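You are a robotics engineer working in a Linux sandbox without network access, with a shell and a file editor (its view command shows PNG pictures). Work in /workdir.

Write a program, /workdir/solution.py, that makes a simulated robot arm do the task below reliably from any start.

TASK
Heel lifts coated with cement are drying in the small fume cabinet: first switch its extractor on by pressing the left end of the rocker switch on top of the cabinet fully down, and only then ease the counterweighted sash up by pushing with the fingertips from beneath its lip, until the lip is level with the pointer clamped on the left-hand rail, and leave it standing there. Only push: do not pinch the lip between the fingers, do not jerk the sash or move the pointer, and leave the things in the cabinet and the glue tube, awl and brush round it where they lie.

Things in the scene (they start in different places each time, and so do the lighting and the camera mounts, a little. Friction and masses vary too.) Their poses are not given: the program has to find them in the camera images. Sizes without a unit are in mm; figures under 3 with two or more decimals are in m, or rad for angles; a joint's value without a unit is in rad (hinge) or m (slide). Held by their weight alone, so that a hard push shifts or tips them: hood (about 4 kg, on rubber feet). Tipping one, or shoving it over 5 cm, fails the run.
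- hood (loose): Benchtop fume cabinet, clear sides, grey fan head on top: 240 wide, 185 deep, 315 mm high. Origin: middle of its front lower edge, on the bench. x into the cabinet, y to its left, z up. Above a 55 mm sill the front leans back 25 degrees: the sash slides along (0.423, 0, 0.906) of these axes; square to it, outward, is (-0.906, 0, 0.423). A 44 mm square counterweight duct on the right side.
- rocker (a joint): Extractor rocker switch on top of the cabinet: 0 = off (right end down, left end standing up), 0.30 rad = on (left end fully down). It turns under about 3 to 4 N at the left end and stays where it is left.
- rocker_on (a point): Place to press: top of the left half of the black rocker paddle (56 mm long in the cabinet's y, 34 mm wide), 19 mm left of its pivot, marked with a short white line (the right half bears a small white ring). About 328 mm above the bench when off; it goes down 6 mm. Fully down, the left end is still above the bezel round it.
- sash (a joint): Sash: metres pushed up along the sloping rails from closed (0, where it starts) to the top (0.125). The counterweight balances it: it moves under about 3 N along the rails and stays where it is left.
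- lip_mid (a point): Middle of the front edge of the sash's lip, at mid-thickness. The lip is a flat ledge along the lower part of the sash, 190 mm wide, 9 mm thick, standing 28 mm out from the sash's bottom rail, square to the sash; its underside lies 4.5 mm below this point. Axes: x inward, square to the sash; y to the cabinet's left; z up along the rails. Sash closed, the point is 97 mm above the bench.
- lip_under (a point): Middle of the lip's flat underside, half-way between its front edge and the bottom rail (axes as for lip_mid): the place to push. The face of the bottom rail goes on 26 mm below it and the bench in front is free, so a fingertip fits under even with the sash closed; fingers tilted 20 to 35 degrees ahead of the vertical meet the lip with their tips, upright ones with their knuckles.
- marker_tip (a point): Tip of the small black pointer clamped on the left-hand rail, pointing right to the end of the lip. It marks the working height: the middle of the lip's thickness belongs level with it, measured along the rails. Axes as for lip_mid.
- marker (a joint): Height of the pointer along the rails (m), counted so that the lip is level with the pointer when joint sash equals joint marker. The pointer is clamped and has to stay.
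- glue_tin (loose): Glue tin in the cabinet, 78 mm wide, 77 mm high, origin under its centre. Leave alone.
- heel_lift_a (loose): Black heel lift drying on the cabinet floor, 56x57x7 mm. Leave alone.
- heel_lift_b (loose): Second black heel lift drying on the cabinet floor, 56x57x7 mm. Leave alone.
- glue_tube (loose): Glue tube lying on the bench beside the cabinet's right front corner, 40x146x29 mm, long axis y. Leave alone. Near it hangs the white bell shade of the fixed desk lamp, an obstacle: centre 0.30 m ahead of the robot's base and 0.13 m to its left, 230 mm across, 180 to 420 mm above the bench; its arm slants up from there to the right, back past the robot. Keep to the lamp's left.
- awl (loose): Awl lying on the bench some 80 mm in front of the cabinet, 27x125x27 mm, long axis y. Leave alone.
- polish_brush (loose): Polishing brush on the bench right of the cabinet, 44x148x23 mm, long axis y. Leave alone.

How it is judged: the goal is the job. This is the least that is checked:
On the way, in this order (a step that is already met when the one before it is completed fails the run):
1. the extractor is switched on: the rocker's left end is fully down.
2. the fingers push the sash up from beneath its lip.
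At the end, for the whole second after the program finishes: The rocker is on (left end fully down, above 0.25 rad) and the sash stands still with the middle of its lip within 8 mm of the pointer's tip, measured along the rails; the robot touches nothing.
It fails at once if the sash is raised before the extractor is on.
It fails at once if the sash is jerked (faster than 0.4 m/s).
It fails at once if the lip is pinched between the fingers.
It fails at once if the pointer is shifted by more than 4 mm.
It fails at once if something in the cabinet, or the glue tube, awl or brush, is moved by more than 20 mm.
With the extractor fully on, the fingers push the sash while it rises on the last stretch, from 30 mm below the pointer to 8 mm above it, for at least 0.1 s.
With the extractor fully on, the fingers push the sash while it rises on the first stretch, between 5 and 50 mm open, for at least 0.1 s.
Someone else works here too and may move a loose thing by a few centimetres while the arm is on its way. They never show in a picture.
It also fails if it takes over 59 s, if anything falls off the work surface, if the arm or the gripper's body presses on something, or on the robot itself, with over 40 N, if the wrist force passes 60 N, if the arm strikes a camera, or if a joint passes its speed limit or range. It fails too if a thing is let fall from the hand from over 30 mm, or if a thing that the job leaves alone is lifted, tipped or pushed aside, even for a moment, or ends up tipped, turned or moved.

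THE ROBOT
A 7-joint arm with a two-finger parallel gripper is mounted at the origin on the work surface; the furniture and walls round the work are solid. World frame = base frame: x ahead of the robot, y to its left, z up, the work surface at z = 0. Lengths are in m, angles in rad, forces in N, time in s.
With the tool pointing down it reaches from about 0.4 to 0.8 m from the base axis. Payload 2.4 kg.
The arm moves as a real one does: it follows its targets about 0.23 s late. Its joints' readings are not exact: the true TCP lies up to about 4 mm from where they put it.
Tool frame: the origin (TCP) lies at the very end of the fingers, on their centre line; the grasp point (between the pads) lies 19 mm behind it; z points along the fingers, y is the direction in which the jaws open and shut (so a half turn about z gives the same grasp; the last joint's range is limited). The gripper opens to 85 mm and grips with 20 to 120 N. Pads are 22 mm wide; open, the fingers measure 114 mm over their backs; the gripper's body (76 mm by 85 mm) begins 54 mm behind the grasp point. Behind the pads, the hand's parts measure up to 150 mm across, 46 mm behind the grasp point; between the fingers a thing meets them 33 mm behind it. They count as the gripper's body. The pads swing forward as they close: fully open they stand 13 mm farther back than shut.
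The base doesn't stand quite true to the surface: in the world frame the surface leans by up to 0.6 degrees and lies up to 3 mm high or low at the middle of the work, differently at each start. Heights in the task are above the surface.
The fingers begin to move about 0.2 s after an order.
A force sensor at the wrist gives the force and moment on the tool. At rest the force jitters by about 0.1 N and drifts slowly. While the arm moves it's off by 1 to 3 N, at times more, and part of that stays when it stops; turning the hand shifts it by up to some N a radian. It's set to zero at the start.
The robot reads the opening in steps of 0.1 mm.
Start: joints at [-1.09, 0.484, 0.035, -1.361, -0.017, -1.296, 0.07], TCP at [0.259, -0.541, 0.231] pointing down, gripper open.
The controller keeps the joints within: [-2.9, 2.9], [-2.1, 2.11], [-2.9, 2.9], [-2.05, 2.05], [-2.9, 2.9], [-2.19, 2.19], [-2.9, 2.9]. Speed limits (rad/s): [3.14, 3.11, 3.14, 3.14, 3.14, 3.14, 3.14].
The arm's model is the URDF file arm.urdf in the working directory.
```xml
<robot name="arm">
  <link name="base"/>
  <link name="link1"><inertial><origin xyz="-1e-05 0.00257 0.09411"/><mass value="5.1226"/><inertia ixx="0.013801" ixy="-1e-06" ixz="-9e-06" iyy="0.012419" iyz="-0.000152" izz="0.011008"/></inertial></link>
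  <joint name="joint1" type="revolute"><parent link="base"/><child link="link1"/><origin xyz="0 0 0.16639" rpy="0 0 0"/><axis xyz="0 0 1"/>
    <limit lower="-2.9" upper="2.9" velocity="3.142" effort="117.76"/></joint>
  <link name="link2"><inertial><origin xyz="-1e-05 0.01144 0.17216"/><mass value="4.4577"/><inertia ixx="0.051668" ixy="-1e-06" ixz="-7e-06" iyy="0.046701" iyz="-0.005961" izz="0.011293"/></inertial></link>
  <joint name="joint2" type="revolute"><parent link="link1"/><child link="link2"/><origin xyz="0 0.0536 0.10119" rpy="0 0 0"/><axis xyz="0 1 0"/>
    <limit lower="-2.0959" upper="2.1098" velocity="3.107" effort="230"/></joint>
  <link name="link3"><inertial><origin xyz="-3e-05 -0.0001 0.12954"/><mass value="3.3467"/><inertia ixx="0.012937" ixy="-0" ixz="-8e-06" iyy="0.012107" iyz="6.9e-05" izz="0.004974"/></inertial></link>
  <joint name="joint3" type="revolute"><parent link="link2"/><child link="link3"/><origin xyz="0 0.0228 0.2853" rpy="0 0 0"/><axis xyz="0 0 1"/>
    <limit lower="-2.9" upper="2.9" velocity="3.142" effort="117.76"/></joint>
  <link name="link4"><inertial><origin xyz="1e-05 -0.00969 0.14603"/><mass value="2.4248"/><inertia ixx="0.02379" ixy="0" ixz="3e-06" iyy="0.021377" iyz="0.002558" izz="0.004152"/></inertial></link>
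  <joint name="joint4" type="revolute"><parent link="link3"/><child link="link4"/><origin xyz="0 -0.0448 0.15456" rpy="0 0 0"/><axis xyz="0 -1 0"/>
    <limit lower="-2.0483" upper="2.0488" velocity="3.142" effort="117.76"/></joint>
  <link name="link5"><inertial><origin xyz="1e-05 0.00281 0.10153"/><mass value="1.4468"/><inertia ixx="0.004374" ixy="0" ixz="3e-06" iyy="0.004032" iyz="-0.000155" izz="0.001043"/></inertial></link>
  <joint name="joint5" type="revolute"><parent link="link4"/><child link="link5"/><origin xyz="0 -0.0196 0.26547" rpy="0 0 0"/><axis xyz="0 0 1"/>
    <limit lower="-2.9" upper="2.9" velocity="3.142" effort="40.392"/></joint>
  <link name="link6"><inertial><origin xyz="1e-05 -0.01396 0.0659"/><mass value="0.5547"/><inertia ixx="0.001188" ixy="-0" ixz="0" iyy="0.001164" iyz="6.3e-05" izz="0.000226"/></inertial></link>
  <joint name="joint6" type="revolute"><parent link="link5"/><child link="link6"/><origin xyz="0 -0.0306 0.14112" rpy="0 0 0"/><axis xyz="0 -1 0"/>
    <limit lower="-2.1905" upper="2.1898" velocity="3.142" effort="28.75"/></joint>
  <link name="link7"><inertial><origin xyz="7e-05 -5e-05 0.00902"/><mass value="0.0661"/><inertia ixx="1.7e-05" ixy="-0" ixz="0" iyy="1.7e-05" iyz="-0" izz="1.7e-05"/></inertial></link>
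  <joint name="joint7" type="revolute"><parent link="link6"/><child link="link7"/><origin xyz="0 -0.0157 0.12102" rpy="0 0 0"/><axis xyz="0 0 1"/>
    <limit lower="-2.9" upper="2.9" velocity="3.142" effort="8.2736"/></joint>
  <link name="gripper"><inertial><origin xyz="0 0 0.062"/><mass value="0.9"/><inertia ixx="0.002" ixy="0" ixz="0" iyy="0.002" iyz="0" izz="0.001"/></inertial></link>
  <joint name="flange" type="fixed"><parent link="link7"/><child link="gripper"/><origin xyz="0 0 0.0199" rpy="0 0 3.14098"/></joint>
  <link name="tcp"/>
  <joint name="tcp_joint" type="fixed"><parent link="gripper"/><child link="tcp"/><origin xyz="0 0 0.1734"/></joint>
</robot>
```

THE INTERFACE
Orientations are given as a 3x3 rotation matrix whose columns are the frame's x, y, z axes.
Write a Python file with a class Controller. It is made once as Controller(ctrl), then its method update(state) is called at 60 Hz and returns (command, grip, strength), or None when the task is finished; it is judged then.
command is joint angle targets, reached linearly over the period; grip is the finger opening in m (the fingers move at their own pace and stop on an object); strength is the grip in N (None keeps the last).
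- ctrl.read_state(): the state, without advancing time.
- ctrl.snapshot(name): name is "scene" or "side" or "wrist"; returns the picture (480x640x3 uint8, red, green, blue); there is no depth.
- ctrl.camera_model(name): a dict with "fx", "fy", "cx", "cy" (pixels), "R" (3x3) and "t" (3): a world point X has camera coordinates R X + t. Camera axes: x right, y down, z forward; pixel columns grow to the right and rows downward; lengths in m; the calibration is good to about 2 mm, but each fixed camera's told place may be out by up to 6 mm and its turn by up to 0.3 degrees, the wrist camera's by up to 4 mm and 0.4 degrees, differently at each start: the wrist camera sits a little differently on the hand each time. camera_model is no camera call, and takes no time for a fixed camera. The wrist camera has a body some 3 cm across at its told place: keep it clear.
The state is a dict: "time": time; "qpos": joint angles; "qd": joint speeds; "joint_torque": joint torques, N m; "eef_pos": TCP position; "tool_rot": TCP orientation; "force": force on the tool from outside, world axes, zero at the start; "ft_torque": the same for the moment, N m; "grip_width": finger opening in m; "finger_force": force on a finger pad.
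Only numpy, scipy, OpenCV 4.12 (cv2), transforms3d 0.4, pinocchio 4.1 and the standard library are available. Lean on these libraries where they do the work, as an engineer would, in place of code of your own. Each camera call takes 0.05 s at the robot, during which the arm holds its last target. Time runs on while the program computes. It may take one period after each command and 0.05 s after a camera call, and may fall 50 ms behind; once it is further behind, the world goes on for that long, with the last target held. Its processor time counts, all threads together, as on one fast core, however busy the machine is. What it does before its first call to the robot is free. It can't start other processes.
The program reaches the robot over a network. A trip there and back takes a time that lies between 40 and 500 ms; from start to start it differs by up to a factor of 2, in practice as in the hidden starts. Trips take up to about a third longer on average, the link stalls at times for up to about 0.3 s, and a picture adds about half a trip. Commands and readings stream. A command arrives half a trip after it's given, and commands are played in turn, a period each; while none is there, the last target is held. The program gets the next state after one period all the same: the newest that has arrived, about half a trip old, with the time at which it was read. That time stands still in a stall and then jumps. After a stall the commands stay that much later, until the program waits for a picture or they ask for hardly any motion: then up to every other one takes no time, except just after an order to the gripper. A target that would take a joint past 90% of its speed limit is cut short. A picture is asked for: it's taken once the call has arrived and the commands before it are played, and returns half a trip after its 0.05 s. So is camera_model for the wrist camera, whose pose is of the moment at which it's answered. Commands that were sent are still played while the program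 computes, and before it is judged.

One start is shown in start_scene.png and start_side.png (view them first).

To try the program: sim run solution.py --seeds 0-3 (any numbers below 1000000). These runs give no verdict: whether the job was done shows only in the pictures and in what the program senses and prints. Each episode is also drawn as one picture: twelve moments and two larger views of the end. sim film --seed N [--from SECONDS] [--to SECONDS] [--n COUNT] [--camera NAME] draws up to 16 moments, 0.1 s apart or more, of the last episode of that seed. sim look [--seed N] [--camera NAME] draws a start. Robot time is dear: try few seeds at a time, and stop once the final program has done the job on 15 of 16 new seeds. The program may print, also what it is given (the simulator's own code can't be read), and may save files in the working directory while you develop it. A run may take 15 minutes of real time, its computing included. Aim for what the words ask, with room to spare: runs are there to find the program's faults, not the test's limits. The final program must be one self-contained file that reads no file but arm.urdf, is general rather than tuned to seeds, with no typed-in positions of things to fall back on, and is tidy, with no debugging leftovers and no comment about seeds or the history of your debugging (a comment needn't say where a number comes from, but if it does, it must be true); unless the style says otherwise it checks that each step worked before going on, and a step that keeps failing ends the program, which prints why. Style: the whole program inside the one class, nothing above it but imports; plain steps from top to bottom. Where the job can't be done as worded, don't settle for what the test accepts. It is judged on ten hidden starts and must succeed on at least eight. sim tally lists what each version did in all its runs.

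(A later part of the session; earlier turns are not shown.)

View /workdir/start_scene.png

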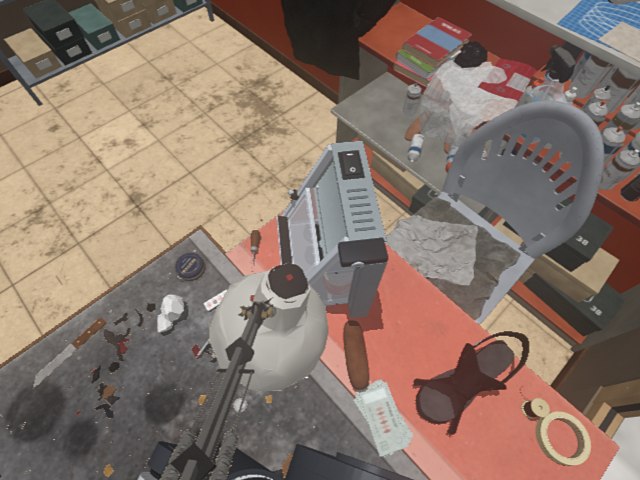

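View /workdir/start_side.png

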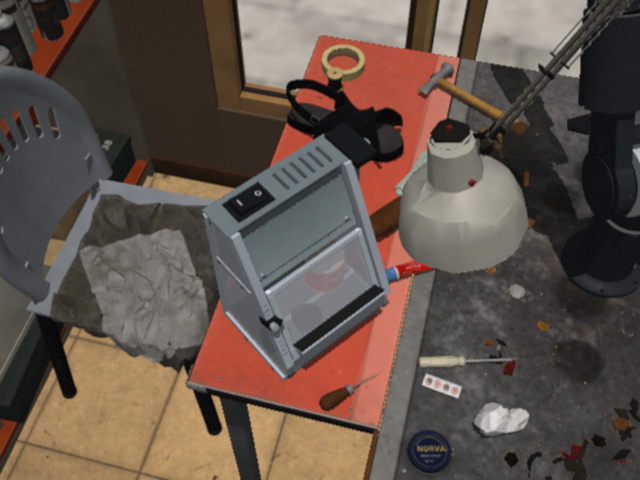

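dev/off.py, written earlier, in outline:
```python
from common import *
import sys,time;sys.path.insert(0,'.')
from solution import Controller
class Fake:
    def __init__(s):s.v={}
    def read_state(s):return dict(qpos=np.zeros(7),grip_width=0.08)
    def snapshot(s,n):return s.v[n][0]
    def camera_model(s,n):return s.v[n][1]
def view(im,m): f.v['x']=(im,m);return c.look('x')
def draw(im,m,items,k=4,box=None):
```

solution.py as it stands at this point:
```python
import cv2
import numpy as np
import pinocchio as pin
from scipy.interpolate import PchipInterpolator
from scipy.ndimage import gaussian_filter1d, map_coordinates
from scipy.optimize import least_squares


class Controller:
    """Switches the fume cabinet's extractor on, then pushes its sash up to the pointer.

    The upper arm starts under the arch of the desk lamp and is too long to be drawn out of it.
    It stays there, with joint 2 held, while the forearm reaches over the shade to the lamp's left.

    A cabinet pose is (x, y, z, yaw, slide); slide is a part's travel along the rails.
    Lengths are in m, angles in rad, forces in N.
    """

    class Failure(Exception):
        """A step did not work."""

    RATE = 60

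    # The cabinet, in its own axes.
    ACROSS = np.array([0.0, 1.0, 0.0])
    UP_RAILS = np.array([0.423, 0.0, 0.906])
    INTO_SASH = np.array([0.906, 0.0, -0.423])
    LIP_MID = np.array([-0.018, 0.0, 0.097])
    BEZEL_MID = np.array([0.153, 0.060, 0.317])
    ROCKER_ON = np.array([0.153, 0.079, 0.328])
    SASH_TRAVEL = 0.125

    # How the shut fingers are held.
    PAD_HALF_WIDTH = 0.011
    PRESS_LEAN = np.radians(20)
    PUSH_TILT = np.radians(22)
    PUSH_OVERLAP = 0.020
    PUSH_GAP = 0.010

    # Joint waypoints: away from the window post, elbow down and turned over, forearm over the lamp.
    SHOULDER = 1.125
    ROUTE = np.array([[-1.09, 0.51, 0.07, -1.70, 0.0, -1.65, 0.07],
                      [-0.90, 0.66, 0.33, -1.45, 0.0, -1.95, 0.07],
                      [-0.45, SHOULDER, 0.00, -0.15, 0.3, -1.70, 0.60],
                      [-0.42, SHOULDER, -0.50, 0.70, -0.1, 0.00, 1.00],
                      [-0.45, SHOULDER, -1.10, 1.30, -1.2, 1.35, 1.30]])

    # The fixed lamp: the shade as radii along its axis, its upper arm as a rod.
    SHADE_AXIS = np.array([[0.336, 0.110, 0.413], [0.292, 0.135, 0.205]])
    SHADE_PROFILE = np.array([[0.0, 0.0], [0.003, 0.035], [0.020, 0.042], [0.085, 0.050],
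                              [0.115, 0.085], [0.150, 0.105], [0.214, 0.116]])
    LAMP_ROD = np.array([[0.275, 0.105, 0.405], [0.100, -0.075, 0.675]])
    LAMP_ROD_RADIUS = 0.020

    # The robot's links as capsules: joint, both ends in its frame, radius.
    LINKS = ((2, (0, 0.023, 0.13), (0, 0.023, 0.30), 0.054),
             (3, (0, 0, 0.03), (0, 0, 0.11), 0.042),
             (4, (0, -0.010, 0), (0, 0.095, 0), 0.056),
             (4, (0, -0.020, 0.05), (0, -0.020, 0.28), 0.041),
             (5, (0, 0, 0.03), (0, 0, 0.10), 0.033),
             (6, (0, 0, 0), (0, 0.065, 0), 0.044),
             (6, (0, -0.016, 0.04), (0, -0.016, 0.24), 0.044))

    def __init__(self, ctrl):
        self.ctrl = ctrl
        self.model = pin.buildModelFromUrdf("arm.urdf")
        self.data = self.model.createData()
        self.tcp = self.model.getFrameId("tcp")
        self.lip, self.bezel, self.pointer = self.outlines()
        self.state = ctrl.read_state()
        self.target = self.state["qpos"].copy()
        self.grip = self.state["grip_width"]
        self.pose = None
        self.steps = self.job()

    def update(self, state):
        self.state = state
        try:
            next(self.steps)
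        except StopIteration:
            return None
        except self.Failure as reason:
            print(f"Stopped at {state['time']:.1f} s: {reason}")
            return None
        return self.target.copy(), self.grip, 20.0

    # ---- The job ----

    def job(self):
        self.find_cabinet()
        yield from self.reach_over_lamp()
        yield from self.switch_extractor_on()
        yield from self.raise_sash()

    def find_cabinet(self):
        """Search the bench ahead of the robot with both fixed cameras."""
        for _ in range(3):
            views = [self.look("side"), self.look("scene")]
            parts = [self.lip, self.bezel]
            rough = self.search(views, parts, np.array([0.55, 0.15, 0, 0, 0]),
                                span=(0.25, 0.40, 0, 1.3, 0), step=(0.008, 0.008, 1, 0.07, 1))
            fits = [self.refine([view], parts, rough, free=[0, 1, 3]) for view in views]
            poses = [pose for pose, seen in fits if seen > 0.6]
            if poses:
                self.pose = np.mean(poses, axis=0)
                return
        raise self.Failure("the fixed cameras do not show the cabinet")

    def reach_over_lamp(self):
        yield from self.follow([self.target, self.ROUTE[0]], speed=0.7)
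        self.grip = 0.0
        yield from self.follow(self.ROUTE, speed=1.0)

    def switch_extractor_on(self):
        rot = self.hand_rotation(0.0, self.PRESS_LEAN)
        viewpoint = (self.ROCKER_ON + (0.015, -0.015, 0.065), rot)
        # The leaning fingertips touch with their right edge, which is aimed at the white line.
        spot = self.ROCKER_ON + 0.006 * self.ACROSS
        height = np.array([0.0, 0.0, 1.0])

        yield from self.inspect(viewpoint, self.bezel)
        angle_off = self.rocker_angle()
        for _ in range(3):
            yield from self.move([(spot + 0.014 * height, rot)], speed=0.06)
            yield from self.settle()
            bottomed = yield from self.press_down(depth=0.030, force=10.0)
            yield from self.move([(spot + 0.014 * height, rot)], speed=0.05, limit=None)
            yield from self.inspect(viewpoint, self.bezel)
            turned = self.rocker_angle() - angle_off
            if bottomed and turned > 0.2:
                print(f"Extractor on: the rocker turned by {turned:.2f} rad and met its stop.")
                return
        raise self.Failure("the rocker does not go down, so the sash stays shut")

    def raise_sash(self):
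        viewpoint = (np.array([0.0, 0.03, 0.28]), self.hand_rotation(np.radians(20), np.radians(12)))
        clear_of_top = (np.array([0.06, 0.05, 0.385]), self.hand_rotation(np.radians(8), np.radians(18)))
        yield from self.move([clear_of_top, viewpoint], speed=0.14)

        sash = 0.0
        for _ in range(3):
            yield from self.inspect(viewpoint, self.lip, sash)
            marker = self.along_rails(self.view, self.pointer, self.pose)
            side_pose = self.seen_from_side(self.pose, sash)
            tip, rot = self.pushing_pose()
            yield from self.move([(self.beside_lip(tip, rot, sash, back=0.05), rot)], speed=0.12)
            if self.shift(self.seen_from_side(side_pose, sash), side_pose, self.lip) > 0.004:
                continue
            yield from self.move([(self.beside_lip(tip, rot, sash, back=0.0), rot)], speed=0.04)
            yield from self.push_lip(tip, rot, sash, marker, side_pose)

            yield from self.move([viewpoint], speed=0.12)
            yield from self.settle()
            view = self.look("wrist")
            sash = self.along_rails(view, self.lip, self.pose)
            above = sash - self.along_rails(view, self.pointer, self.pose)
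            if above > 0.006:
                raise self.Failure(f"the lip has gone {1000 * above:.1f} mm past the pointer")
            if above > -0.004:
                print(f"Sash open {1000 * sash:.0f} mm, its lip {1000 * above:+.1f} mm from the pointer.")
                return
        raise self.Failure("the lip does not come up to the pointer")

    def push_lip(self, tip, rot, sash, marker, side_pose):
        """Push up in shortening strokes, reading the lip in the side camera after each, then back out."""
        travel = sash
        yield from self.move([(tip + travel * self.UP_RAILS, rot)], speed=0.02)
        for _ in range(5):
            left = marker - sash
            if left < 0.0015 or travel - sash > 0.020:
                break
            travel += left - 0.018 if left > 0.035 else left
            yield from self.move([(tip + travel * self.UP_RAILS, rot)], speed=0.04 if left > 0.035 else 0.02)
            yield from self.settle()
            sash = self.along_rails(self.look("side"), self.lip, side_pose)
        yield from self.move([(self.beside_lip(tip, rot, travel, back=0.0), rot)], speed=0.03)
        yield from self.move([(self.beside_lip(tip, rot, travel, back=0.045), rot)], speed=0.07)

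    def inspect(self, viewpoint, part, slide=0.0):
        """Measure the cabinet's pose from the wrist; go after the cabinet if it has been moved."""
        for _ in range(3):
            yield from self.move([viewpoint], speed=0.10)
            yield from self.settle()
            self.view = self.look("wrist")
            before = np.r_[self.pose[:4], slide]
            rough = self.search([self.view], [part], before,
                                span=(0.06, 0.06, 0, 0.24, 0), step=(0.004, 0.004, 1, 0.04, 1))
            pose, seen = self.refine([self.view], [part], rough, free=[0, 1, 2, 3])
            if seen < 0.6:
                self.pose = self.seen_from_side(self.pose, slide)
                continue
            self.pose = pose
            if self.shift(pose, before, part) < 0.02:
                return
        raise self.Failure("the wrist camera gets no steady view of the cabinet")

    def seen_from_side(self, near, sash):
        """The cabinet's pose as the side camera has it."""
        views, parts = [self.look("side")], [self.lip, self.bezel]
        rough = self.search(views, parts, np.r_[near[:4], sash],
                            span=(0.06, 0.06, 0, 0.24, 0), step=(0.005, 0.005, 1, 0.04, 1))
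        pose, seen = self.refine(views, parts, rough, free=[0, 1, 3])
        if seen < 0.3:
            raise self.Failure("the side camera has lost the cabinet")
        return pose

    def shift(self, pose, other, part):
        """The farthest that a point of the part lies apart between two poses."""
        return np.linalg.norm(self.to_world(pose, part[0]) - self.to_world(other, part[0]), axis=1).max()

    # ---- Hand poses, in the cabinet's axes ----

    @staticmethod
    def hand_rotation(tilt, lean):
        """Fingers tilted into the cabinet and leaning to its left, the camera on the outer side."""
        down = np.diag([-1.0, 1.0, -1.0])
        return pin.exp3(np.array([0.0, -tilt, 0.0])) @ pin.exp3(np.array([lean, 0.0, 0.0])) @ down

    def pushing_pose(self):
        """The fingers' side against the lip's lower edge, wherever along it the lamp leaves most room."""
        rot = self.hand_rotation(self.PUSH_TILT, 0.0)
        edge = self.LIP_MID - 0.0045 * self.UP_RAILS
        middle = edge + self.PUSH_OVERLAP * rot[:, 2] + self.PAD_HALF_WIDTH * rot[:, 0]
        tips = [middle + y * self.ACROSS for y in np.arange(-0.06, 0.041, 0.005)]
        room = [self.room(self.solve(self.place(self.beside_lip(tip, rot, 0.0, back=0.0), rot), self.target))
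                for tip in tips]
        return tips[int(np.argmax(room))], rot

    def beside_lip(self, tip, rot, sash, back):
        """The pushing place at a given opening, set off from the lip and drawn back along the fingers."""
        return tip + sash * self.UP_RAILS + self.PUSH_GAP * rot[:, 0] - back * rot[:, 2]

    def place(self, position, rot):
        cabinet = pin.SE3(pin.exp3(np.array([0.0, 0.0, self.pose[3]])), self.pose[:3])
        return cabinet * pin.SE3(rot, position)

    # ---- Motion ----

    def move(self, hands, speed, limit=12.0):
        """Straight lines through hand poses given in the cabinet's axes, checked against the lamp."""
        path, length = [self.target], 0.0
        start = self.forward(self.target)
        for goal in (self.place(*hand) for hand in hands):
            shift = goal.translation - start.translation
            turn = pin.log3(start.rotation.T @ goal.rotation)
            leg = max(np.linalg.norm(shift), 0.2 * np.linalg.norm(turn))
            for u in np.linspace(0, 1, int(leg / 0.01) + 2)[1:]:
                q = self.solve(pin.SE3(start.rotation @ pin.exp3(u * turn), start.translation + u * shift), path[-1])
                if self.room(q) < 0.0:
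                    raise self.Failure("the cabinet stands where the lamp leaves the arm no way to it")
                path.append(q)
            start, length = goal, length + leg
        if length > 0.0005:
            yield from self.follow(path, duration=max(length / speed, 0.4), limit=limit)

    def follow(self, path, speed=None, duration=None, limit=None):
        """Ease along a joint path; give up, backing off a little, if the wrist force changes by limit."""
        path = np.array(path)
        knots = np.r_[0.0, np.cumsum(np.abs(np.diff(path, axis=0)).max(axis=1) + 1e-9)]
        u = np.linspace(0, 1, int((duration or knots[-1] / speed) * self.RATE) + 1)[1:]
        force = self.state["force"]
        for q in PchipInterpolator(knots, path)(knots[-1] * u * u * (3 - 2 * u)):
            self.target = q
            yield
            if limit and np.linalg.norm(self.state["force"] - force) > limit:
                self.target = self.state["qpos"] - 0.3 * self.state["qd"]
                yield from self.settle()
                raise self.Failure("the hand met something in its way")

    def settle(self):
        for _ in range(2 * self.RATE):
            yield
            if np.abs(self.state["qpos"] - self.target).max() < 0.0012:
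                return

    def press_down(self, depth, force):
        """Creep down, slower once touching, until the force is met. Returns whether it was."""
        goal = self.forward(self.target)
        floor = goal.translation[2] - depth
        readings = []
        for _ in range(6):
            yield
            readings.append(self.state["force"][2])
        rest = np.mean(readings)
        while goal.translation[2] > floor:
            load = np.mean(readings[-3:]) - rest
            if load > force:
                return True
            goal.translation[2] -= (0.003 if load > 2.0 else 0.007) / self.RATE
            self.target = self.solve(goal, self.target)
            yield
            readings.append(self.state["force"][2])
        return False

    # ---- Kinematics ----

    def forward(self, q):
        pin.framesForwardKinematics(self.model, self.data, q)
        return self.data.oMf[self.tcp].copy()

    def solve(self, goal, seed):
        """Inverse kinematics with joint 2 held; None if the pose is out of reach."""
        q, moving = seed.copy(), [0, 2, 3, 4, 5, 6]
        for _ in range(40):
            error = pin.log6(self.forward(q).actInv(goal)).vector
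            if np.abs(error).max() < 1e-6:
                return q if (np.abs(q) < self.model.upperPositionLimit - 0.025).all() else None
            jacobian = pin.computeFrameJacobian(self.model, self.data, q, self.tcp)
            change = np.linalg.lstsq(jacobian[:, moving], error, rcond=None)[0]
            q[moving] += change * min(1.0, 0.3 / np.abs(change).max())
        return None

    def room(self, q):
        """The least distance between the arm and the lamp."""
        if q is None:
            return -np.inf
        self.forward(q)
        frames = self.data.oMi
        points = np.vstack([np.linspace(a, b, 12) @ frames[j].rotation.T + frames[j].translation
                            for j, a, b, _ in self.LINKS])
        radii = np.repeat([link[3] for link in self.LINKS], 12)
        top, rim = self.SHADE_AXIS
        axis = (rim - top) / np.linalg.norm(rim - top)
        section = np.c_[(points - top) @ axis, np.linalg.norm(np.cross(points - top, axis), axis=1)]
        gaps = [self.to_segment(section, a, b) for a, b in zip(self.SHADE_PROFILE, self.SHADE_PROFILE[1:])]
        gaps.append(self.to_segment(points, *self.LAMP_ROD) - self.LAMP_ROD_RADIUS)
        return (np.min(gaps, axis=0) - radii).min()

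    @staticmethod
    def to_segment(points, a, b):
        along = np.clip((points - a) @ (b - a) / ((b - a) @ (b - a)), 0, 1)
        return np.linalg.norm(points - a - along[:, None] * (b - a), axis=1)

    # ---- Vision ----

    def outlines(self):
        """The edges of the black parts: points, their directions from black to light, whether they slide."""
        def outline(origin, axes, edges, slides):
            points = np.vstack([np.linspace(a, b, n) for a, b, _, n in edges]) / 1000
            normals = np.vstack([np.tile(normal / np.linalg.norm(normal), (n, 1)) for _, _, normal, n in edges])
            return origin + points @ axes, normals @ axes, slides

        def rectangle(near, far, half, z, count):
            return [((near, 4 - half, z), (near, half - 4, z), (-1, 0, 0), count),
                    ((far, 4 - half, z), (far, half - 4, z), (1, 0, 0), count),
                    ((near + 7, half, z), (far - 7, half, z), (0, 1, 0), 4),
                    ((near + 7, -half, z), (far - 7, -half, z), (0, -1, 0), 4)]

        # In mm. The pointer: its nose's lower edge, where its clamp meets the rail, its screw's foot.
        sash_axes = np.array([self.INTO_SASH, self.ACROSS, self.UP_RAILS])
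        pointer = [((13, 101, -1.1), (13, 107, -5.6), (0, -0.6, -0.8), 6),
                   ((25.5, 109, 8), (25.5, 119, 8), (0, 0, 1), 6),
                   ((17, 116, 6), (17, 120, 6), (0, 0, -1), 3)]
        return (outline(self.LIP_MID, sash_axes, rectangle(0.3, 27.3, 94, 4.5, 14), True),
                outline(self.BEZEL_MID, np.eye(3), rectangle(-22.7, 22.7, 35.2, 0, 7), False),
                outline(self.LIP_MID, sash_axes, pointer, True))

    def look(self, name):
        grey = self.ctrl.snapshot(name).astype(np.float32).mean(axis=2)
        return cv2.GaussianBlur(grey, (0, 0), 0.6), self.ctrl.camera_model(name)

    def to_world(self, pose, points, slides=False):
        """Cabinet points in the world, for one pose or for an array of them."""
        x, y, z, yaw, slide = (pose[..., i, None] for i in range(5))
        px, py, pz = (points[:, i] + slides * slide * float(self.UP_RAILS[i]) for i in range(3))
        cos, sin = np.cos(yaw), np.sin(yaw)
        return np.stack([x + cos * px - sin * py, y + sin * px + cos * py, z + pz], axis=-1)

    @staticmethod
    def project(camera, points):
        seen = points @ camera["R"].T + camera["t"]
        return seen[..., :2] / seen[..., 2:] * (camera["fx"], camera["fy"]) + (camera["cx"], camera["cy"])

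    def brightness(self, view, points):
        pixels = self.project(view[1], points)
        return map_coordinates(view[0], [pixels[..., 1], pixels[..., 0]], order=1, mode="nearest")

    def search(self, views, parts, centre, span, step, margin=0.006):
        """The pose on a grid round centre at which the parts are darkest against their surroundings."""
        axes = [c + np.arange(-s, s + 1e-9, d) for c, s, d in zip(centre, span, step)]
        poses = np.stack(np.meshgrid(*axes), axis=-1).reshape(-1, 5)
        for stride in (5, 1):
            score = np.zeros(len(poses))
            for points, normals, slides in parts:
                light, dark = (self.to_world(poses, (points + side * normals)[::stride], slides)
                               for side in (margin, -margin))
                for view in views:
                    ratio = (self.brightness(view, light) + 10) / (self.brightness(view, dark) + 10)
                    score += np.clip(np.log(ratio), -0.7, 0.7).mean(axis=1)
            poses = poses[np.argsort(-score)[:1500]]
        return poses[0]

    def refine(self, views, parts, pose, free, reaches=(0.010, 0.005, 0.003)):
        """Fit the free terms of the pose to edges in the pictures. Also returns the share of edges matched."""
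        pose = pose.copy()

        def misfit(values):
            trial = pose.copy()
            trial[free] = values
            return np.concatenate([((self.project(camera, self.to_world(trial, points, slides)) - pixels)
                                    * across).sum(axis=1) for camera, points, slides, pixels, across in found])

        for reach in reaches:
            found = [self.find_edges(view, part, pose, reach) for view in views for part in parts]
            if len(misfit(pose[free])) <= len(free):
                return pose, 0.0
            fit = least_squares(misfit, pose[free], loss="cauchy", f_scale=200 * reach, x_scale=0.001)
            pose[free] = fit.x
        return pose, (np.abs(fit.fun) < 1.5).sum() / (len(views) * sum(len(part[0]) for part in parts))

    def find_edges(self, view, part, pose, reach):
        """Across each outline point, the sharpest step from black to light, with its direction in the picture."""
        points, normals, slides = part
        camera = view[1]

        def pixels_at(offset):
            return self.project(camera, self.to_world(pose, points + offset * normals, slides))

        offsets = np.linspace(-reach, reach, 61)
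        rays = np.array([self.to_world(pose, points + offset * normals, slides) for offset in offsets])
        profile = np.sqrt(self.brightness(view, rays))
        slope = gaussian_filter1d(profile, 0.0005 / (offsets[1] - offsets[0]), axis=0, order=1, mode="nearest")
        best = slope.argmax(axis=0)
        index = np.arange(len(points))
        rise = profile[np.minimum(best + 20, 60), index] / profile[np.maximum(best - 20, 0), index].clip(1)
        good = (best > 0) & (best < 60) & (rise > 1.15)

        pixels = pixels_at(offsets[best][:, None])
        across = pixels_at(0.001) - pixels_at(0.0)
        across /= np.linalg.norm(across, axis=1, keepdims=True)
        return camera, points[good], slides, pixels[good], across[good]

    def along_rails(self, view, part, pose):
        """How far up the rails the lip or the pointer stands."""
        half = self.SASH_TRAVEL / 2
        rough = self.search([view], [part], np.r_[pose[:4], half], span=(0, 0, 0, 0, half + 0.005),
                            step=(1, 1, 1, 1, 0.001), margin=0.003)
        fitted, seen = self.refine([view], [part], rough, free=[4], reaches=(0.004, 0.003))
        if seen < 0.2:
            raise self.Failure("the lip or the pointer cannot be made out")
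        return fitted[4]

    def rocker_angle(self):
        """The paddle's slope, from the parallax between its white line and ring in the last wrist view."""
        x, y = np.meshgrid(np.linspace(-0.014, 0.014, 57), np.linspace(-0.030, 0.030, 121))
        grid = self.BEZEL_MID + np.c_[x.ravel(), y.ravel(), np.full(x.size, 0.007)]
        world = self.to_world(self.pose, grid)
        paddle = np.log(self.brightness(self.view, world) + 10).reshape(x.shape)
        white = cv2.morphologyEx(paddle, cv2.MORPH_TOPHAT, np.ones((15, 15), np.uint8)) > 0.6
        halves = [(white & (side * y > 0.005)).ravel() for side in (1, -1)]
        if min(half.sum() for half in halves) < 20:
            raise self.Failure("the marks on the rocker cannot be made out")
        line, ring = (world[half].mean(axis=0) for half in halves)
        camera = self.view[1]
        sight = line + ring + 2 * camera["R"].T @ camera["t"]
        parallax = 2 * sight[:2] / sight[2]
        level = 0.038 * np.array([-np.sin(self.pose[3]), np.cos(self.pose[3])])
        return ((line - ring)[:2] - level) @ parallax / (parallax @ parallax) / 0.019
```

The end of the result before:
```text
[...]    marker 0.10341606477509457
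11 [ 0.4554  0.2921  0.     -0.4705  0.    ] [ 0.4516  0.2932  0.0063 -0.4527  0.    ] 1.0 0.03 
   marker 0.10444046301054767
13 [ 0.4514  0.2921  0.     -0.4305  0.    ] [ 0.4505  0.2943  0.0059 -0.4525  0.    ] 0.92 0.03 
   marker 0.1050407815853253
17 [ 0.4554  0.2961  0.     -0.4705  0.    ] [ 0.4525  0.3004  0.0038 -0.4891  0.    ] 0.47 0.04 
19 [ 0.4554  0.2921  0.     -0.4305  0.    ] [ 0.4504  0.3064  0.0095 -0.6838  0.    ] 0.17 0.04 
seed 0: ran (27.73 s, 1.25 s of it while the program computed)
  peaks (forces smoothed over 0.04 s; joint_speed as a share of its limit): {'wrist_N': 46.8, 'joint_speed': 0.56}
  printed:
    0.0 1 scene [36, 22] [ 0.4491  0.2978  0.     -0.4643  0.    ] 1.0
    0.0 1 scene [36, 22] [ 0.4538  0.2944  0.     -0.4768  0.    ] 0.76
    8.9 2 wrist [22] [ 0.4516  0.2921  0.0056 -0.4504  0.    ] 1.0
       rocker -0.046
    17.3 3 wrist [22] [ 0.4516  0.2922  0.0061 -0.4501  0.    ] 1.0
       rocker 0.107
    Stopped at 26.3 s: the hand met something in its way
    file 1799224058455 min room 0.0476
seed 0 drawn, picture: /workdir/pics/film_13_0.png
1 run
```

```bash
cd /workdir; cat > dev/plot.py <<'E'
from off import *
D=load('data/r_*%s*'%sys.argv[1])[-1];t0,t1=float(sys.argv[2]),float(sys.argv[3])
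for st,q in D['log'][::int(sys.argv[4])]:
    if t0<=st['time']<=t1: print('%.2f'%st['time'],(st['eef_pos']*1000).round(1),(c.forward(q).translation*1000).round(1),st['force'].round(1),round(st['finger_force'],1),round(st['grip_width'],4))
E
python dev/plot.py '' 9 27 6; python - <<'E'
import sys;sys.path.insert(0,'dev')
from off import *
D=load('data/r_*')[-1]
sheet([s[1][:,:,::-1] for s in D['shots'][2:]],2)
E
```

View /workdir/pics/a.png

```text
9.31 [630.1 277.  393. ] [630.1 277.4 392.2] [  1.6 -11.   -1.1] 0.0 -0.0
9.41 [630.2 277.  393. ] [629.8 279.4 388.6] [  1.6 -10.7  -1.1] 0.0 -0.0
9.45 [630.2 277.  393. ] [629.3 282.7 382.7] [  1.6 -10.8  -1.2] 0.0 -0.0
9.61 [630.2 277.2 392.4] [628.7 286.7 375.3] [  2.1 -11.3  -0.5] 0.0 -0.0
9.70 [630.1 278.6 390.9] [628.  291.1 367.4] [  1.8 -10.9  -1.1] 0.0 -0.0
9.80 [629.5 280.8 387.9] [627.4 295.4 359.7] [  1.7 -10.8  -0.8] 0.0 -0.0
9.91 [629.1 283.7 382.2] [626.8 299.  353.2] [  1.4 -10.4  -1.5] 0.0 0.0
10.00 [628.7 286.7 376.2] [626.5 301.3 348.9] [  1.7 -10.   -1.6] 0.0 -0.0
10.09 [628.2 290.1 369.5] [626.4 302.  347.6] [  2.3 -10.7  -1.1] 0.0 -0.0
10.21 [627.6 294.5 361.2] [626.4 302.  347.6] [  0.9 -10.2  -1.5] 0.0 0.0
10.30 [627.1 297.5 355.7] [626.4 302.  347.6] [  1.9 -11.1  -0.9] 0.0 -0.0
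10.40 [626.7 299.7 351.5] [626.4 302.  347.6] [  1.4 -10.3  -1.2] 0.0 -0.0
10.51 [626.5 301.  349.3] [626.4 302.  347.6] [  1.9 -10.8  -1.1] 0.0 -0.0
10.61 [626.5 301.6 348.5] [626.4 302.  347.6] [  1.8 -11.   -1.2] 0.0 -0.0
10.70 [626.5 301.8 348.1] [626.4 302.  347.6] [  2.2 -10.8  -0.9] 0.0 -0.0
10.81 [626.4 301.9 347.9] [626.4 302.  347.4] [  1.7 -10.9  -1. ] 0.0 0.0
10.90 [626.4 302.  347.7] [626.4 302.  346.7] [  1.9 -10.7  -0.9] 0.0 -0.0
11.00 [626.4 302.  347.7] [626.4 302.  346. ] [  2.  -10.7  -1.2] 0.0 0.0
11.11 [626.4 302.1 347.4] [626.4 302.  345.3] [  1.7 -10.9  -1.2] 0.0 0.0
11.20 [626.4 302.1 347. ] [626.4 302.  344.6] [  1.6 -10.5  -1.3] 0.0 0.0
11.29 [626.4 302.  346.4] [626.4 302.  343.9] [  1.5 -10.9  -1.3] 0.0 0.0
11.41 [626.4 302.  345.7] [626.4 302.  343.2] [  1.8 -11.1  -1.5] 0.0 -0.0
11.51 [626.4 302.  345. ] [626.4 302.  342.5] [  1.7 -10.8  -1.6] 0.0 0.0
11.61 [626.4 302.  344.3] [626.4 302.  341.8] [  1.5 -10.8  -1.2] 0.0 0.0
11.70 [626.4 302.  343.7] [626.4 302.  341.1] [  1.7 -10.9  -1.2] 0.0 0.0
11.81 [626.4 302.  342.9] [626.4 302.  340.4] [  1.8 -10.8  -1.1] 0.0 0.0
11.91 [626.4 302.  342.2] [626.4 302.  339.7] [  2.1 -10.8  -1. ] 0.0 0.0
12.00 [626.4 302.  341.6] [626.4 302.  339. ] [  2.1 -10.9  -1.4] 0.0 0.0
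12.10 [626.4 302.  340.9] [626.4 302.  338.3] [  1.9 -10.8  -1.5] 0.0 -0.0
12.21 [626.4 302.  340.1] [626.4 302.  337.6] [  1.8 -10.9  -1.1] 0.0 -0.0
12.29 [626.4 302.  339.5] [626.4 302.  336.9] [  1.7 -10.6  -1.3] 0.0 0.0
12.41 [626.4 302.  338.7] [626.4 302.  336.2] [  1.4 -10.4  -1.2] 0.0 0.0
12.50 [626.4 302.  338.1] [626.4 302.  335.5] [  1.9 -10.4  -1.2] 0.0 0.0
12.61 [626.4 302.  337.3] [626.4 302.  334.8] [  1.8 -10.3  -1.1] 0.0 0.0
12.71 [626.4 302.  336.7] [626.4 302.  334.1] [  1.8 -10.8  -1.1] 0.0 0.0
12.79 [626.4 302.  336.1] [626.4 302.  333.4] [  1.8 -10.3  -1.2] 0.0 -0.0
12.90 [626.4 302.  335.3] [626.4 302.  332.7] [  1.9 -10.6  -1.2] 0.0 -0.0
13.01 [626.4 302.  334.6] [626.4 302.  332. ] [  2.1 -11.1  -1. ] 0.0 0.0
13.11 [626.4 302.  333.9] [626.4 302.  331.3] [  2.1 -10.5  -1.1] 0.0 0.0
13.21 [626.4 302.  333.2] [626.4 302.  330.6] [  2.  -10.9  -1. ] 0.0 0.0
13.30 [626.4 302.  332.5] [626.4 302.  329.9] [  2.1 -11.   -1.5] 0.0 0.0
13.41 [626.4 302.  331.8] [626.4 302.  329.2] [  1.8 -10.8  -1.2] 0.0 -0.0
13.51 [626.4 302.  331.1] [626.4 302.  328.5] [  1.5 -10.5  -1.1] 0.0 -0.0
13.60 [626.4 302.  330.5] [626.4 302.  327.8] [  1.6 -10.8  -0.7] 0.3 -0.0
13.70 [626.4 302.1 330.1] [626.4 302.  327.3] [  1.5 -11.4   2. ] 1.6 -0.0
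13.80 [626.5 302.3 329.6] [626.4 302.  327. ] [  1.8 -11.    2.8] 1.8 -0.0
13.91 [626.6 302.5 328.8] [626.4 302.  326.7] [ 2.5 -9.8  3. ] 1.9 -0.0
13.99 [626.6 302.6 328.3] [626.4 302.  326.4] [ 2.8 -9.   3.4] 2.0 -0.0
14.11 [626.6 302.7 327.8] [626.4 302.  326.1] [ 3.7 -8.1  3.4] 2.1 -0.0
14.21 [626.6 302.7 327.4] [626.4 302.  325.8] [ 4.4 -7.5  3.6] 2.2 -0.0
14.31 [626.5 302.7 327. ] [626.4 302.  325.5] [ 4.1 -7.4  3.6] 2.3 -0.0
14.41 [626.5 302.6 326.6] [626.4 302.  325.2] [ 4.5 -7.2  3.6] 2.3 -0.0
14.50 [626.4 302.6 326.3] [626.4 302.  324.9] [ 4.7 -6.3  3.6] 2.4 -0.0
14.60 [626.3 302.5 326. ] [626.4 302.  324.6] [ 4.6 -6.3  3.5] 2.4 -0.0
14.71 [626.3 302.5 325.6] [626.4 302.  324.3] [ 4.6 -6.4  3.3] 2.4 -0.0
14.80 [626.3 302.5 325.4] [626.4 302.  324. ] [ 4.7 -6.3  3.3] 2.5 -0.0
14.91 [626.3 302.6 325. ] [626.4 302.  323.7] [ 4.5 -6.3  3. ] 2.5 -0.0
15.00 [626.3 302.6 324.8] [626.4 302.  323.4] [ 4.7 -6.2  3. ] 2.5 -0.0
15.09 [626.3 302.6 324.5] [626.4 302.  323.1] [ 4.2 -6.4  3.1] 2.5 -0.0
15.20 [626.4 302.6 324.3] [626.4 302.  322.8] [ 4.4 -6.8  4.9] 3.4 -0.0
15.31 [626.4 302.7 324.2] [626.4 302.  322.5] [ 4.2 -7.   6.4] 4.1 -0.0
15.41 [626.4 302.7 324.2] [626.4 302.  322.2] [ 4.2 -7.5  7.9] 4.7 -0.0
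15.50 [626.5 302.7 324.1] [626.4 302.  321.9] [ 4.  -7.8  9.1] 5.3 -0.0
15.61 [626.5 302.7 324. ] [626.4 302.  324.6] [ 3.7 -8.  10. ] 5.8 -0.0
15.70 [626.5 302.8 324. ] [626.4 302.  331.1] [ 3.7 -8.2 11.1] 6.3 -0.0
15.81 [626.5 302.8 324. ] [626.4 302.  338.6] [ 3.7 -8.4 11.2] 6.4 -0.0
15.90 [626.4 302.6 324.1] [626.4 302.  345. ] [ 5.  -5.7  7.2] 4.8 -0.0
15.99 [625.5 300.5 325.2] [626.4 302.  347.6] [  1.2 -10.7  -1.3] 0.0 -0.0
16.10 [626.1 299.6 331.3] [626.7 299.9 352. ] [  2.4 -10.8  -1.4] 0.0 -0.0
16.20 [626.5 300.5 338.7] [627.6 294.6 362.6] [  1.8 -11.3  -1.7] 0.0 -0.0
16.31 [626.4 301.3 344. ] [628.8 287.9 375.9] [  1.8 -11.2  -1.1] 0.0 -0.0
16.40 [626.3 300.3 348.3] [629.8 281.7 388.3] [  0.8 -11.1  -1.3] 0.0 -0.0
16.51 [627.  296.7 356.9] [630.6 277.5 396.7] [ 2.1 -9.9 -1. ] 0.0 -0.0
16.60 [628.2 292.4 366.8] [630.7 276.6 398.6] [  1.3 -11.2  -1. ] 0.0 -0.0
16.71 [629.2 287.6 377. ] [630.7 276.6 398.6] [ 1.4 -9.9 -1.3] 0.0 -0.0
16.80 [629.8 283.5 385.4] [630.7 276.6 398.6] [  2.3 -10.4  -1. ] 0.0 -0.0
16.91 [630.5 280.  392.9] [630.7 276.6 398.6] [  2.4 -11.1  -1. ] 0.0 -0.0
17.00 [630.6 278.4 395.8] [630.7 276.6 398.6] [  1.8 -11.1  -1.1] 0.0 -0.0
17.11 [630.6 277.4 397.1] [630.7 276.6 398.6] [  1.8 -10.5  -0.5] 0.0 -0.0
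17.21 [630.6 277.  397.8] [630.7 276.6 398.6] [  1.9 -10.7  -1.4] 0.0 0.0
17.30 [630.7 276.7 398.1] [630.7 276.6 398.6] [  1.6 -10.8  -1.3] 0.0 -0.0
17.77 [630.7 276.6 398.5] [630.5 277.6 396.5] [  1.6 -10.9  -1.4] 0.0 -0.0
17.88 [630.7 276.6 398.5] [630.1 280.  392. ] [  1.7 -10.9  -1.5] 0.0 -0.0
17.98 [630.7 276.6 398.5] [629.6 283.2 385.5] [  1.6 -10.8  -1.3] 0.0 -0.0
18.08 [630.9 277.6 398.1] [628.9 287.1 377.9] [  2.1 -10.6  -1.1] 0.0 -0.0
18.18 [630.1 280.1 394.6] [628.2 291.2 369.8] [  1.3 -11.6  -1.7] 0.0 0.0
18.27 [629.7 282.4 389.5] [627.5 295.1 362. ] [  1.9 -11.1  -0.9] 0.0 -0.0
18.38 [629.2 285.6 382.2] [626.9 298.6 355.2] [  2.7 -10.7   0. ] 0.0 0.0
18.48 [628.7 289.  374.8] [626.5 301.  350.3] [  1.8 -11.4  -1.8] 0.0 0.0
18.58 [628.1 292.6 367.2] [626.3 302.2 348.1] [  1.4 -10.2  -0.8] 0.0 0.0
18.68 [627.5 295.9 360.3] [626.3 302.2 348.1] [  1.4 -10.4  -1.5] 0.0 0.0
18.78 [626.9 298.7 354.7] [626.3 302.2 348.1] [  1.8 -10.4  -0.7] 0.0 0.0
18.88 [626.6 300.5 351.2] [626.3 302.2 348.1] [  2.1 -10.4  -1.2] 0.0 0.0
18.98 [626.5 301.4 349.6] [626.3 302.2 348.1] [  2.1 -11.   -1.5] 0.0 0.0
19.08 [626.5 301.8 348.9] [626.3 302.2 348.1] [  1.8 -10.9  -1.4] 0.0 0.0
19.18 [626.4 302.  348.5] [626.3 302.2 348.1] [  1.9 -10.7  -1.1] 0.0 0.0
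19.27 [626.4 302.1 348.3] [626.3 302.2 347.9] [  1.8 -10.7  -1.2] 0.0 0.0
19.38 [626.4 302.2 348.2] [626.3 302.2 347.2] [  1.8 -10.8  -1.3] 0.0 0.0
19.48 [626.4 302.2 348.1] [626.3 302.2 346.5] [  1.8 -10.8  -1.4] 0.0 0.0
19.58 [626.3 302.2 347.9] [626.3 302.2 345.8] [  2.1 -10.7  -1.2] 0.0 0.0
19.67 [626.3 302.2 347.5] [626.3 302.2 345.1] [  1.8 -10.4  -1.3] 0.0 0.0
19.78 [626.3 302.2 346.8] [626.3 302.2 344.4] [  2.1 -10.6  -1.1] 0.0 0.0
19.88 [626.3 302.2 346.1] [626.3 302.2 343.7] [  1.6 -10.8  -1.3] 0.0 0.0
19.97 [626.3 302.2 345.6] [626.3 302.2 343. ] [  1.9 -11.   -0.9] 0.0 0.0
20.08 [626.3 302.2 344.8] [626.3 302.2 342.3] [  1.8 -10.6  -1.3] 0.0 0.0
20.17 [626.3 302.2 344.2] [626.3 302.2 341.6] [  1.9 -10.8  -1. ] 0.0 0.0
20.28 [626.3 302.2 343.4] [626.3 302.2 340.9] [  1.8 -10.9  -1. ] 0.0 0.0
20.38 [626.3 302.2 342.7] [626.3 302.2 340.2] [  1.9 -10.8  -1.1] 0.0 0.0
20.48 [626.3 302.2 342. ] [626.3 302.2 339.5] [  1.8 -10.8  -1.1] 0.0 -0.0
20.57 [626.3 302.2 341.4] [626.3 302.2 338.8] [  2.2 -10.8  -1.2] 0.0 -0.0
20.68 [626.3 302.2 340.6] [626.3 302.2 338.1] [  2.3 -10.8  -1.4] 0.0 0.0
20.77 [626.3 302.2 340. ] [626.3 302.2 337.4] [  1.7 -10.9  -1.1] 0.0 0.0
20.88 [626.3 302.2 339.3] [626.3 302.2 336.7] [  2.1 -10.9  -1. ] 0.0 0.0
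20.98 [626.3 302.2 338.6] [626.3 302.2 336. ] [  2.1 -10.9  -1.4] 0.0 0.0
21.07 [626.3 302.2 337.9] [626.3 302.2 335.3] [  2.1 -10.8  -1.2] 0.0 0.0
21.18 [626.3 302.2 337.1] [626.3 302.2 334.6] [  1.8 -10.6  -1. ] 0.0 0.0
21.27 [626.3 302.2 336.5] [626.3 302.2 333.9] [  1.9 -10.4  -0.9] 0.0 0.0
21.38 [626.3 302.2 335.8] [626.3 302.2 333.2] [  1.6 -10.6  -0.8] 0.0 0.0
21.48 [626.3 302.2 335.1] [626.3 302.2 332.5] [  1.7 -10.6  -1.1] 0.0 0.0
21.58 [626.3 302.2 334.3] [626.3 302.2 331.8] [  1.7 -10.4  -1.3] 0.0 0.0
21.67 [626.3 302.2 333.8] [626.3 302.2 331.1] [  1.9 -10.3  -1.4] 0.0 0.0
21.77 [626.3 302.2 333.1] [626.3 302.2 330.4] [  2.1 -10.1  -1. ] 0.0 0.0
21.88 [626.3 302.2 332.3] [626.3 302.2 329.7] [  1.9 -10.8  -1.2] 0.0 0.0
21.98 [626.3 302.2 331.6] [626.3 302.2 329. ] [  1.6 -10.6  -1. ] 0.0 0.0
22.08 [626.3 302.2 330.9] [626.3 302.2 328.3] [  1.9 -10.8  -0.8] 0.0 0.0
22.15 [626.3 302.2 330.4] [626.3 302.2 327.6] [  1.7 -10.5  -1.3] 0.0 0.0
22.15 [626.3 302.2 330.4] [626.3 302.2 326.9] [  1.7 -10.5  -1.3] 0.0 0.0
22.38 [626.3 302.2 328.9] [626.3 302.2 326.2] [  1.9 -10.3  -1.1] 0.0 0.0
22.48 [626.3 302.2 328.5] [626.3 302.2 325.5] [  1.8 -10.7  -1. ] 0.0 0.0
22.57 [626.3 302.2 328.3] [626.3 302.2 324.8] [  1.9 -10.6  -0.9] 0.0 0.0
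22.68 [626.3 302.2 327.7] [626.3 302.2 324.1] [  1.8 -10.8  -1.1] 0.0 0.0
22.78 [626.3 302.2 327.1] [626.3 302.2 323.4] [  1.9 -10.7  -1.4] 0.0 0.0
22.88 [626.3 302.2 326.4] [626.3 302.2 322.7] [  2.  -10.3  -1.2] 0.0 0.0
22.98 [626.3 302.2 325.8] [626.3 302.2 322. ] [  1.5 -10.6  -1.3] 0.0 0.0
23.08 [626.3 302.2 325.1] [626.3 302.2 321.3] [  1.6 -10.8  -0.9] 0.0 0.0
23.18 [626.4 302.2 324.6] [626.3 302.2 320.7] [  1.3 -11.5   2. ] 1.5 -0.0
23.28 [626.4 302.3 324.5] [626.3 302.2 320.4] [  0.9 -12.4   5. ] 2.9 -0.0
23.38 [626.5 302.3 324.3] [626.3 302.2 320.1] [  0.7 -12.9   7.6] 4.1 -0.0
23.48 [626.5 302.3 324.1] [626.3 302.2 320.2] [  0.3 -14.   10.3] 5.4 -0.0
23.57 [626.5 302.3 324. ] [626.3 302.2 324.1] [  0.  -14.5  13. ] 6.7 -0.0
23.68 [626.6 302.4 323.9] [626.3 302.2 330.9] [ -0.8 -15.1  15.3] 7.7 -0.0
23.78 [626.6 302.4 323.8] [626.3 302.2 338.5] [ -0.6 -15.5  16.8] 8.4 -0.0
23.88 [626.6 302.4 323.8] [626.3 302.2 344.9] [ -0.9 -15.8  17.9] 8.8 -0.0
23.98 [626.6 302.4 323.8] [626.3 302.2 348. ] [ -0.7 -15.3  17.1] 8.6 -0.0
24.06 [626.4 302.1 324.3] [626.6 300.6 351.2] [  1.4 -10.5   5.4] 3.6 -0.0
24.06 [626.4 302.1 324.3] [627.4 295.7 361. ] [  1.4 -10.5   5.4] 3.6 -0.0
24.06 [626.4 302.1 324.3] [628.5 289.2 374.1] [  1.4 -10.5   5.4] 3.6 -0.0
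24.38 [626.5 301.9 340.8] [625.8 298.8 314. ] [  1.6 -10.3  -0.9] 0.0 -0.0
24.48 [626.3 302.3 344.8] [625.8 298.8 314. ] [  1.3 -10.8  -1.1] 0.0 -0.0
24.58 [626.2 301.3 348.4] [625.8 298.8 314. ] [  1.8 -10.2  -0.9] 0.0 -0.0
24.68 [626.8 298.1 355.2] [625.8 298.8 314. ] [ 0.9 -9.7 -1.4] 0.0 -0.0
24.78 [629.1 297.5 356.8] [625.8 298.8 314. ] [  1.1 -11.1   2. ] 0.0 0.0
24.88 [627.8 298.6 339.3] [625.8 298.8 314. ] [ 1.4 -9.6 -1.5] 0.0 0.0
24.98 [626.5 298.8 324.6] [625.8 298.8 314. ] [  0.4 -14.7   9.8] 7.1 -0.0
25.08 [626.9 299.  323.8] [625.8 298.8 314. ] [ -2.5 -18.9  26.7] 13.2 -0.0
25.18 [626.9 299.1 323.5] [625.8 298.8 314. ] [ -4.1 -22.5  36.6] 17.6 -0.0
25.28 [627.  299.1 323.4] [625.8 298.8 314. ] [ -4.8 -23.7  40.3] 19.3 -0.0
25.38 [627.  299.2 323.3] [625.8 298.8 314. ] [ -5.3 -24.   41.6] 20.0 -0.0
25.48 [627.  299.2 323.3] [625.8 298.8 314. ] [ -5.3 -24.2  42.4] 20.3 -0.0
25.58 [627.  299.2 323.3] [625.8 298.8 314. ] [ -5.2 -24.3  42.5] 20.4 -0.0
25.68 [627.  299.2 323.3] [625.8 298.8 314. ] [ -5.4 -24.4  42.8] 20.5 -0.0
25.77 [627.  299.2 323.3] [625.8 298.8 314. ] [ -5.4 -24.3  42.9] 20.5 -0.0
25.88 [627.  299.2 323.3] [625.8 298.8 314. ] [ -5.5 -24.3  43.1] 20.5 -0.0
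25.98 [627.  299.2 323.3] [625.8 298.8 314. ] [ -5.4 -24.3  43. ] 20.5 -0.0
26.07 [627.  299.2 323.3] [625.8 298.8 314. ] [ -5.4 -24.5  42.9] 20.5 -0.0
26.18 [627.  299.2 323.3] [625.8 298.8 314. ] [ -5.4 -24.4  42.9] 20.5 -0.0
26.27 [627.  299.2 323.3] [625.8 298.8 314. ] [ -5.5 -24.5  43. ] 20.5 -0.0
```

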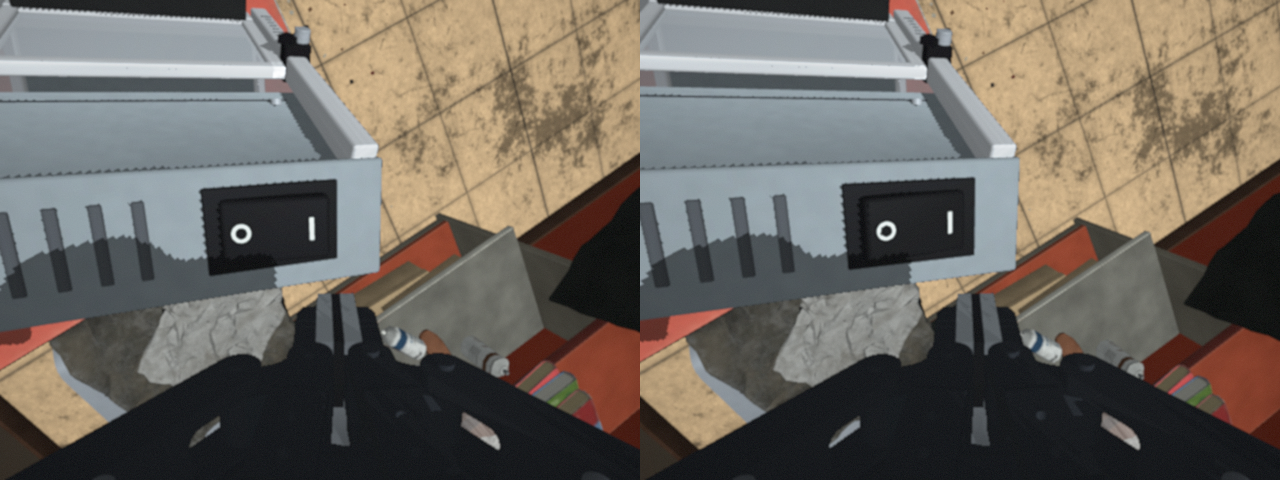

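```bash
cd /workdir; cat > dev/t18.py <<'E'
from off import *
D=load('data/r_*')[-1];ims=[]
for s in D['shots'][2:4]:
    c.view=view(s[1],s[2]);c.pose,_=c.refine([c.view],[c.bezel],s[4],[0,1,2,3])
    x, y = np.meshgrid(np.linspace(-0.014, 0.014, 57), np.linspace(-0.030, 0.030, 121))
    grid = c.BEZEL_MID + np.c_[x.ravel(), y.ravel(), np.full(x.size, 0.007)]
    world = c.to_world(c.pose, grid)
    p = np.log(c.brightness(c.view, world) + 10).reshape(x.shape)
    w = cv2.morphologyEx(p, cv2.MORPH_TOPHAT, np.ones((15, 15), np.uint8)) > 0.6
    ims+=[cv2.resize(a.astype(np.uint8),None,fx=4,fy=4) for a in (p*45,w*255)]
    print([grid[(w&(sd*y>.005)).ravel()].mean(0) for sd in (1,-1)],c.rocker_angle())
cv2.imwrite('pics/a.png',np.hstack(ims))
E
python dev/t18.py
```

View /workdir/pics/a.png

```text
[array([0.1547, 0.0785, 0.324 ]), array([0.1531, 0.0416, 0.324 ])] -0.04206505973275161
[array([0.1532, 0.0787, 0.324 ]), array([0.1537, 0.0424, 0.324 ])] 0.10878051761247241
```

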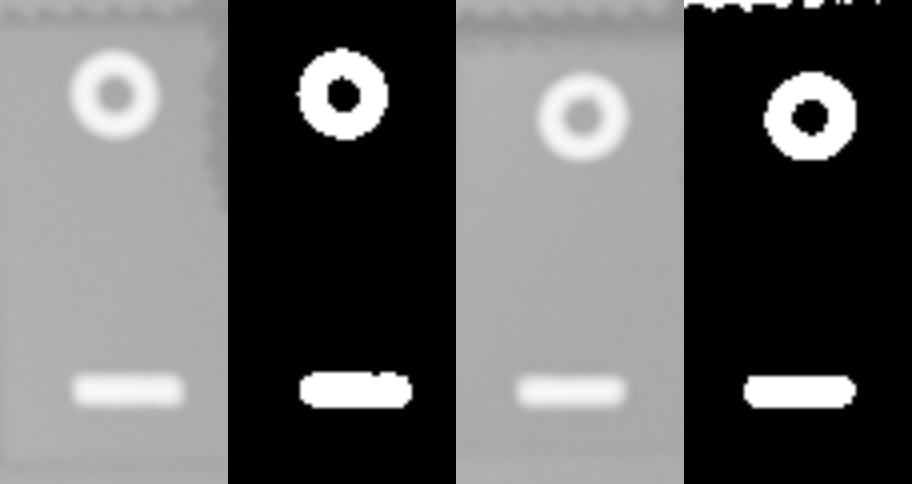

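```bash
cd /workdir; python - <<'E'
s=open('solution.py').read()
a=s.index("        white = cv2.morph");b=s.index("        camera = self.view[1]\n        sight")
s=s[:a]+'''        white = cv2.morphologyEx(paddle, cv2.MORPH_TOPHAT, np.ones((15, 15), np.uint8)) > 0.85
        marks = []
        for side in (1, -1):
            _, labels = cv2.connectedComponents((white & (side * y > 0.005)).astype(np.uint8))
            sizes = np.bincount(labels.ravel(), minlength=2)[1:]
            if sizes.max() < 20:
                raise self.Failure("the marks on the rocker cannot be made out")
            marks.append(world[labels.ravel() == 1 + sizes.argmax()].mean(axis=0))
        line, ring = marks
'''+s[b:]
s=s.replace("level = 0.038 *","level = 2 * self.MARK_OFFSET *").replace("(parallax @ parallax) / 0.019","(parallax @ parallax) / self.MARK_OFFSET")
s=s.replace("    SASH_TRAVEL =","    MARK_OFFSET = 0.018\n    SASH_TRAVEL =")
a=s.index("    def follow(");b=s.index("    def settle")
s=s[:a]+'''    def follow(self, path, speed=None, duration=None, limit=None):
        """Ease along a joint path. If the wrist force changes by limit, retrace the last second and give up."""
        path = np.array(path)
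        knots = np.r_[0.0, np.cumsum(np.abs(np.diff(path, axis=0)).max(axis=1) + 1e-9)]
        u = np.linspace(0, 1, int((duration or knots[-1] / speed) * self.RATE) + 1)
        targets = PchipInterpolator(knots, path)(knots[-1] * u * u * (3 - 2 * u))
        force = self.state["force"]
        for i in range(1, len(targets)):
            self.target = targets[i]
            yield
            if limit and np.linalg.norm(self.state["force"] - force) > limit:
                for self.target in targets[i::-2][:self.RATE // 2]:
                    yield
                yield from self.settle()
                raise self.Failure("the hand met something in its way")

'''+s[b:]
s=s.replace('''            yield from self.move([(spot + 0.014 * height, rot)], speed=0.05, limit=None)
''','''            yield from self.move([(spot + 0.010 * height, rot), viewpoint], speed=0.08, limit=None)
''').replace("(spot + 0.014 * height, rot)], speed=0.06)","(spot + 0.010 * height, rot)], speed=0.06)").replace("depth=0.030","depth=0.035")
s=s.replace("(0.003 if load > 2.0 else 0.007)","(0.004 if load > 2.0 else 0.010)")
open('solution.py','w').write(s)
E
python dev/t18.py; cat solution.py dev/wrap.py dev/extra.py > dev/run.py; sim run dev/run.py --seeds 0
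```

```text
[array([0.1547, 0.0785, 0.324 ]), array([0.1531, 0.0416, 0.324 ])] -0.14987087426790272
[array([0.1532, 0.0787, 0.324 ]), array([0.1537, 0.0424, 0.324 ])] 0.1830429778218535
seed 0: ran (36.6 s, 1.47 s of it while the program computed)
  peaks (forces smoothed over 0.04 s; joint_speed as a share of its limit): {'wrist_N': 14.23, 'joint_speed': 0.56}
  printed:
    0.0 1 scene [36, 22] [ 0.4491  0.2978  0.     -0.4643  0.    ] 1.0
    0.0 1 scene [36, 22] [ 0.4538  0.2944  0.     -0.4768  0.    ] 0.76
    8.9 2 wrist [22] [ 0.4516  0.2921  0.0056 -0.4504  0.    ] 1.0
       rocker -0.151
    15.4 3 wrist [22] [ 0.4516  0.2923  0.006  -0.4508  0.    ] 1.0
       rocker 0.186
    Extractor on: the rocker turned by 0.34 rad and met its stop.
    18.2 4 wrist [36] [ 0.4506  0.2945  0.006  -0.4564  0.    ] 1.0
    18.2 4 wrist [15] [ 0.4506  0.2945  0.006  -0.4564  0.1047] 1.0
    18.2 5 side [36, 22] [ 0.4481  0.3003  0.006  -0.4571  0.    ] 1.0
       push at [-0.023  0.01   0.07 ]
    20.4 6 side [36, 22] [ 0.448   0.3009  0.006  -0.4613  0.    ] 0.91
    25.2 7 side [36] [ 0.4481  0.3003  0.006  -0.4571  0.089 ] 0.78
    26.6 8 side [36] [ 0.4481  0.3003  0.006  -0.4571  0.1051] 0.69
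    29.5 9 wrist [36] [ 0.4506  0.2945  0.006  -0.4564  0.1039] 0.83
    29.5 9 wrist [15] [ 0.4506  0.2945  0.006  -0.4564  0.1051] 1.0
    Sash open 104 mm, its lip -1.2 mm from the pointer.
    29.5 9 wrist [15] [ 0.4506  0.2945  0.006  -0.4564  0.1047] 1.0
    file 1799224129452 min room 0.0123
seed 0 drawn, picture: /workdir/pics/film_14_0.png
1 run
```

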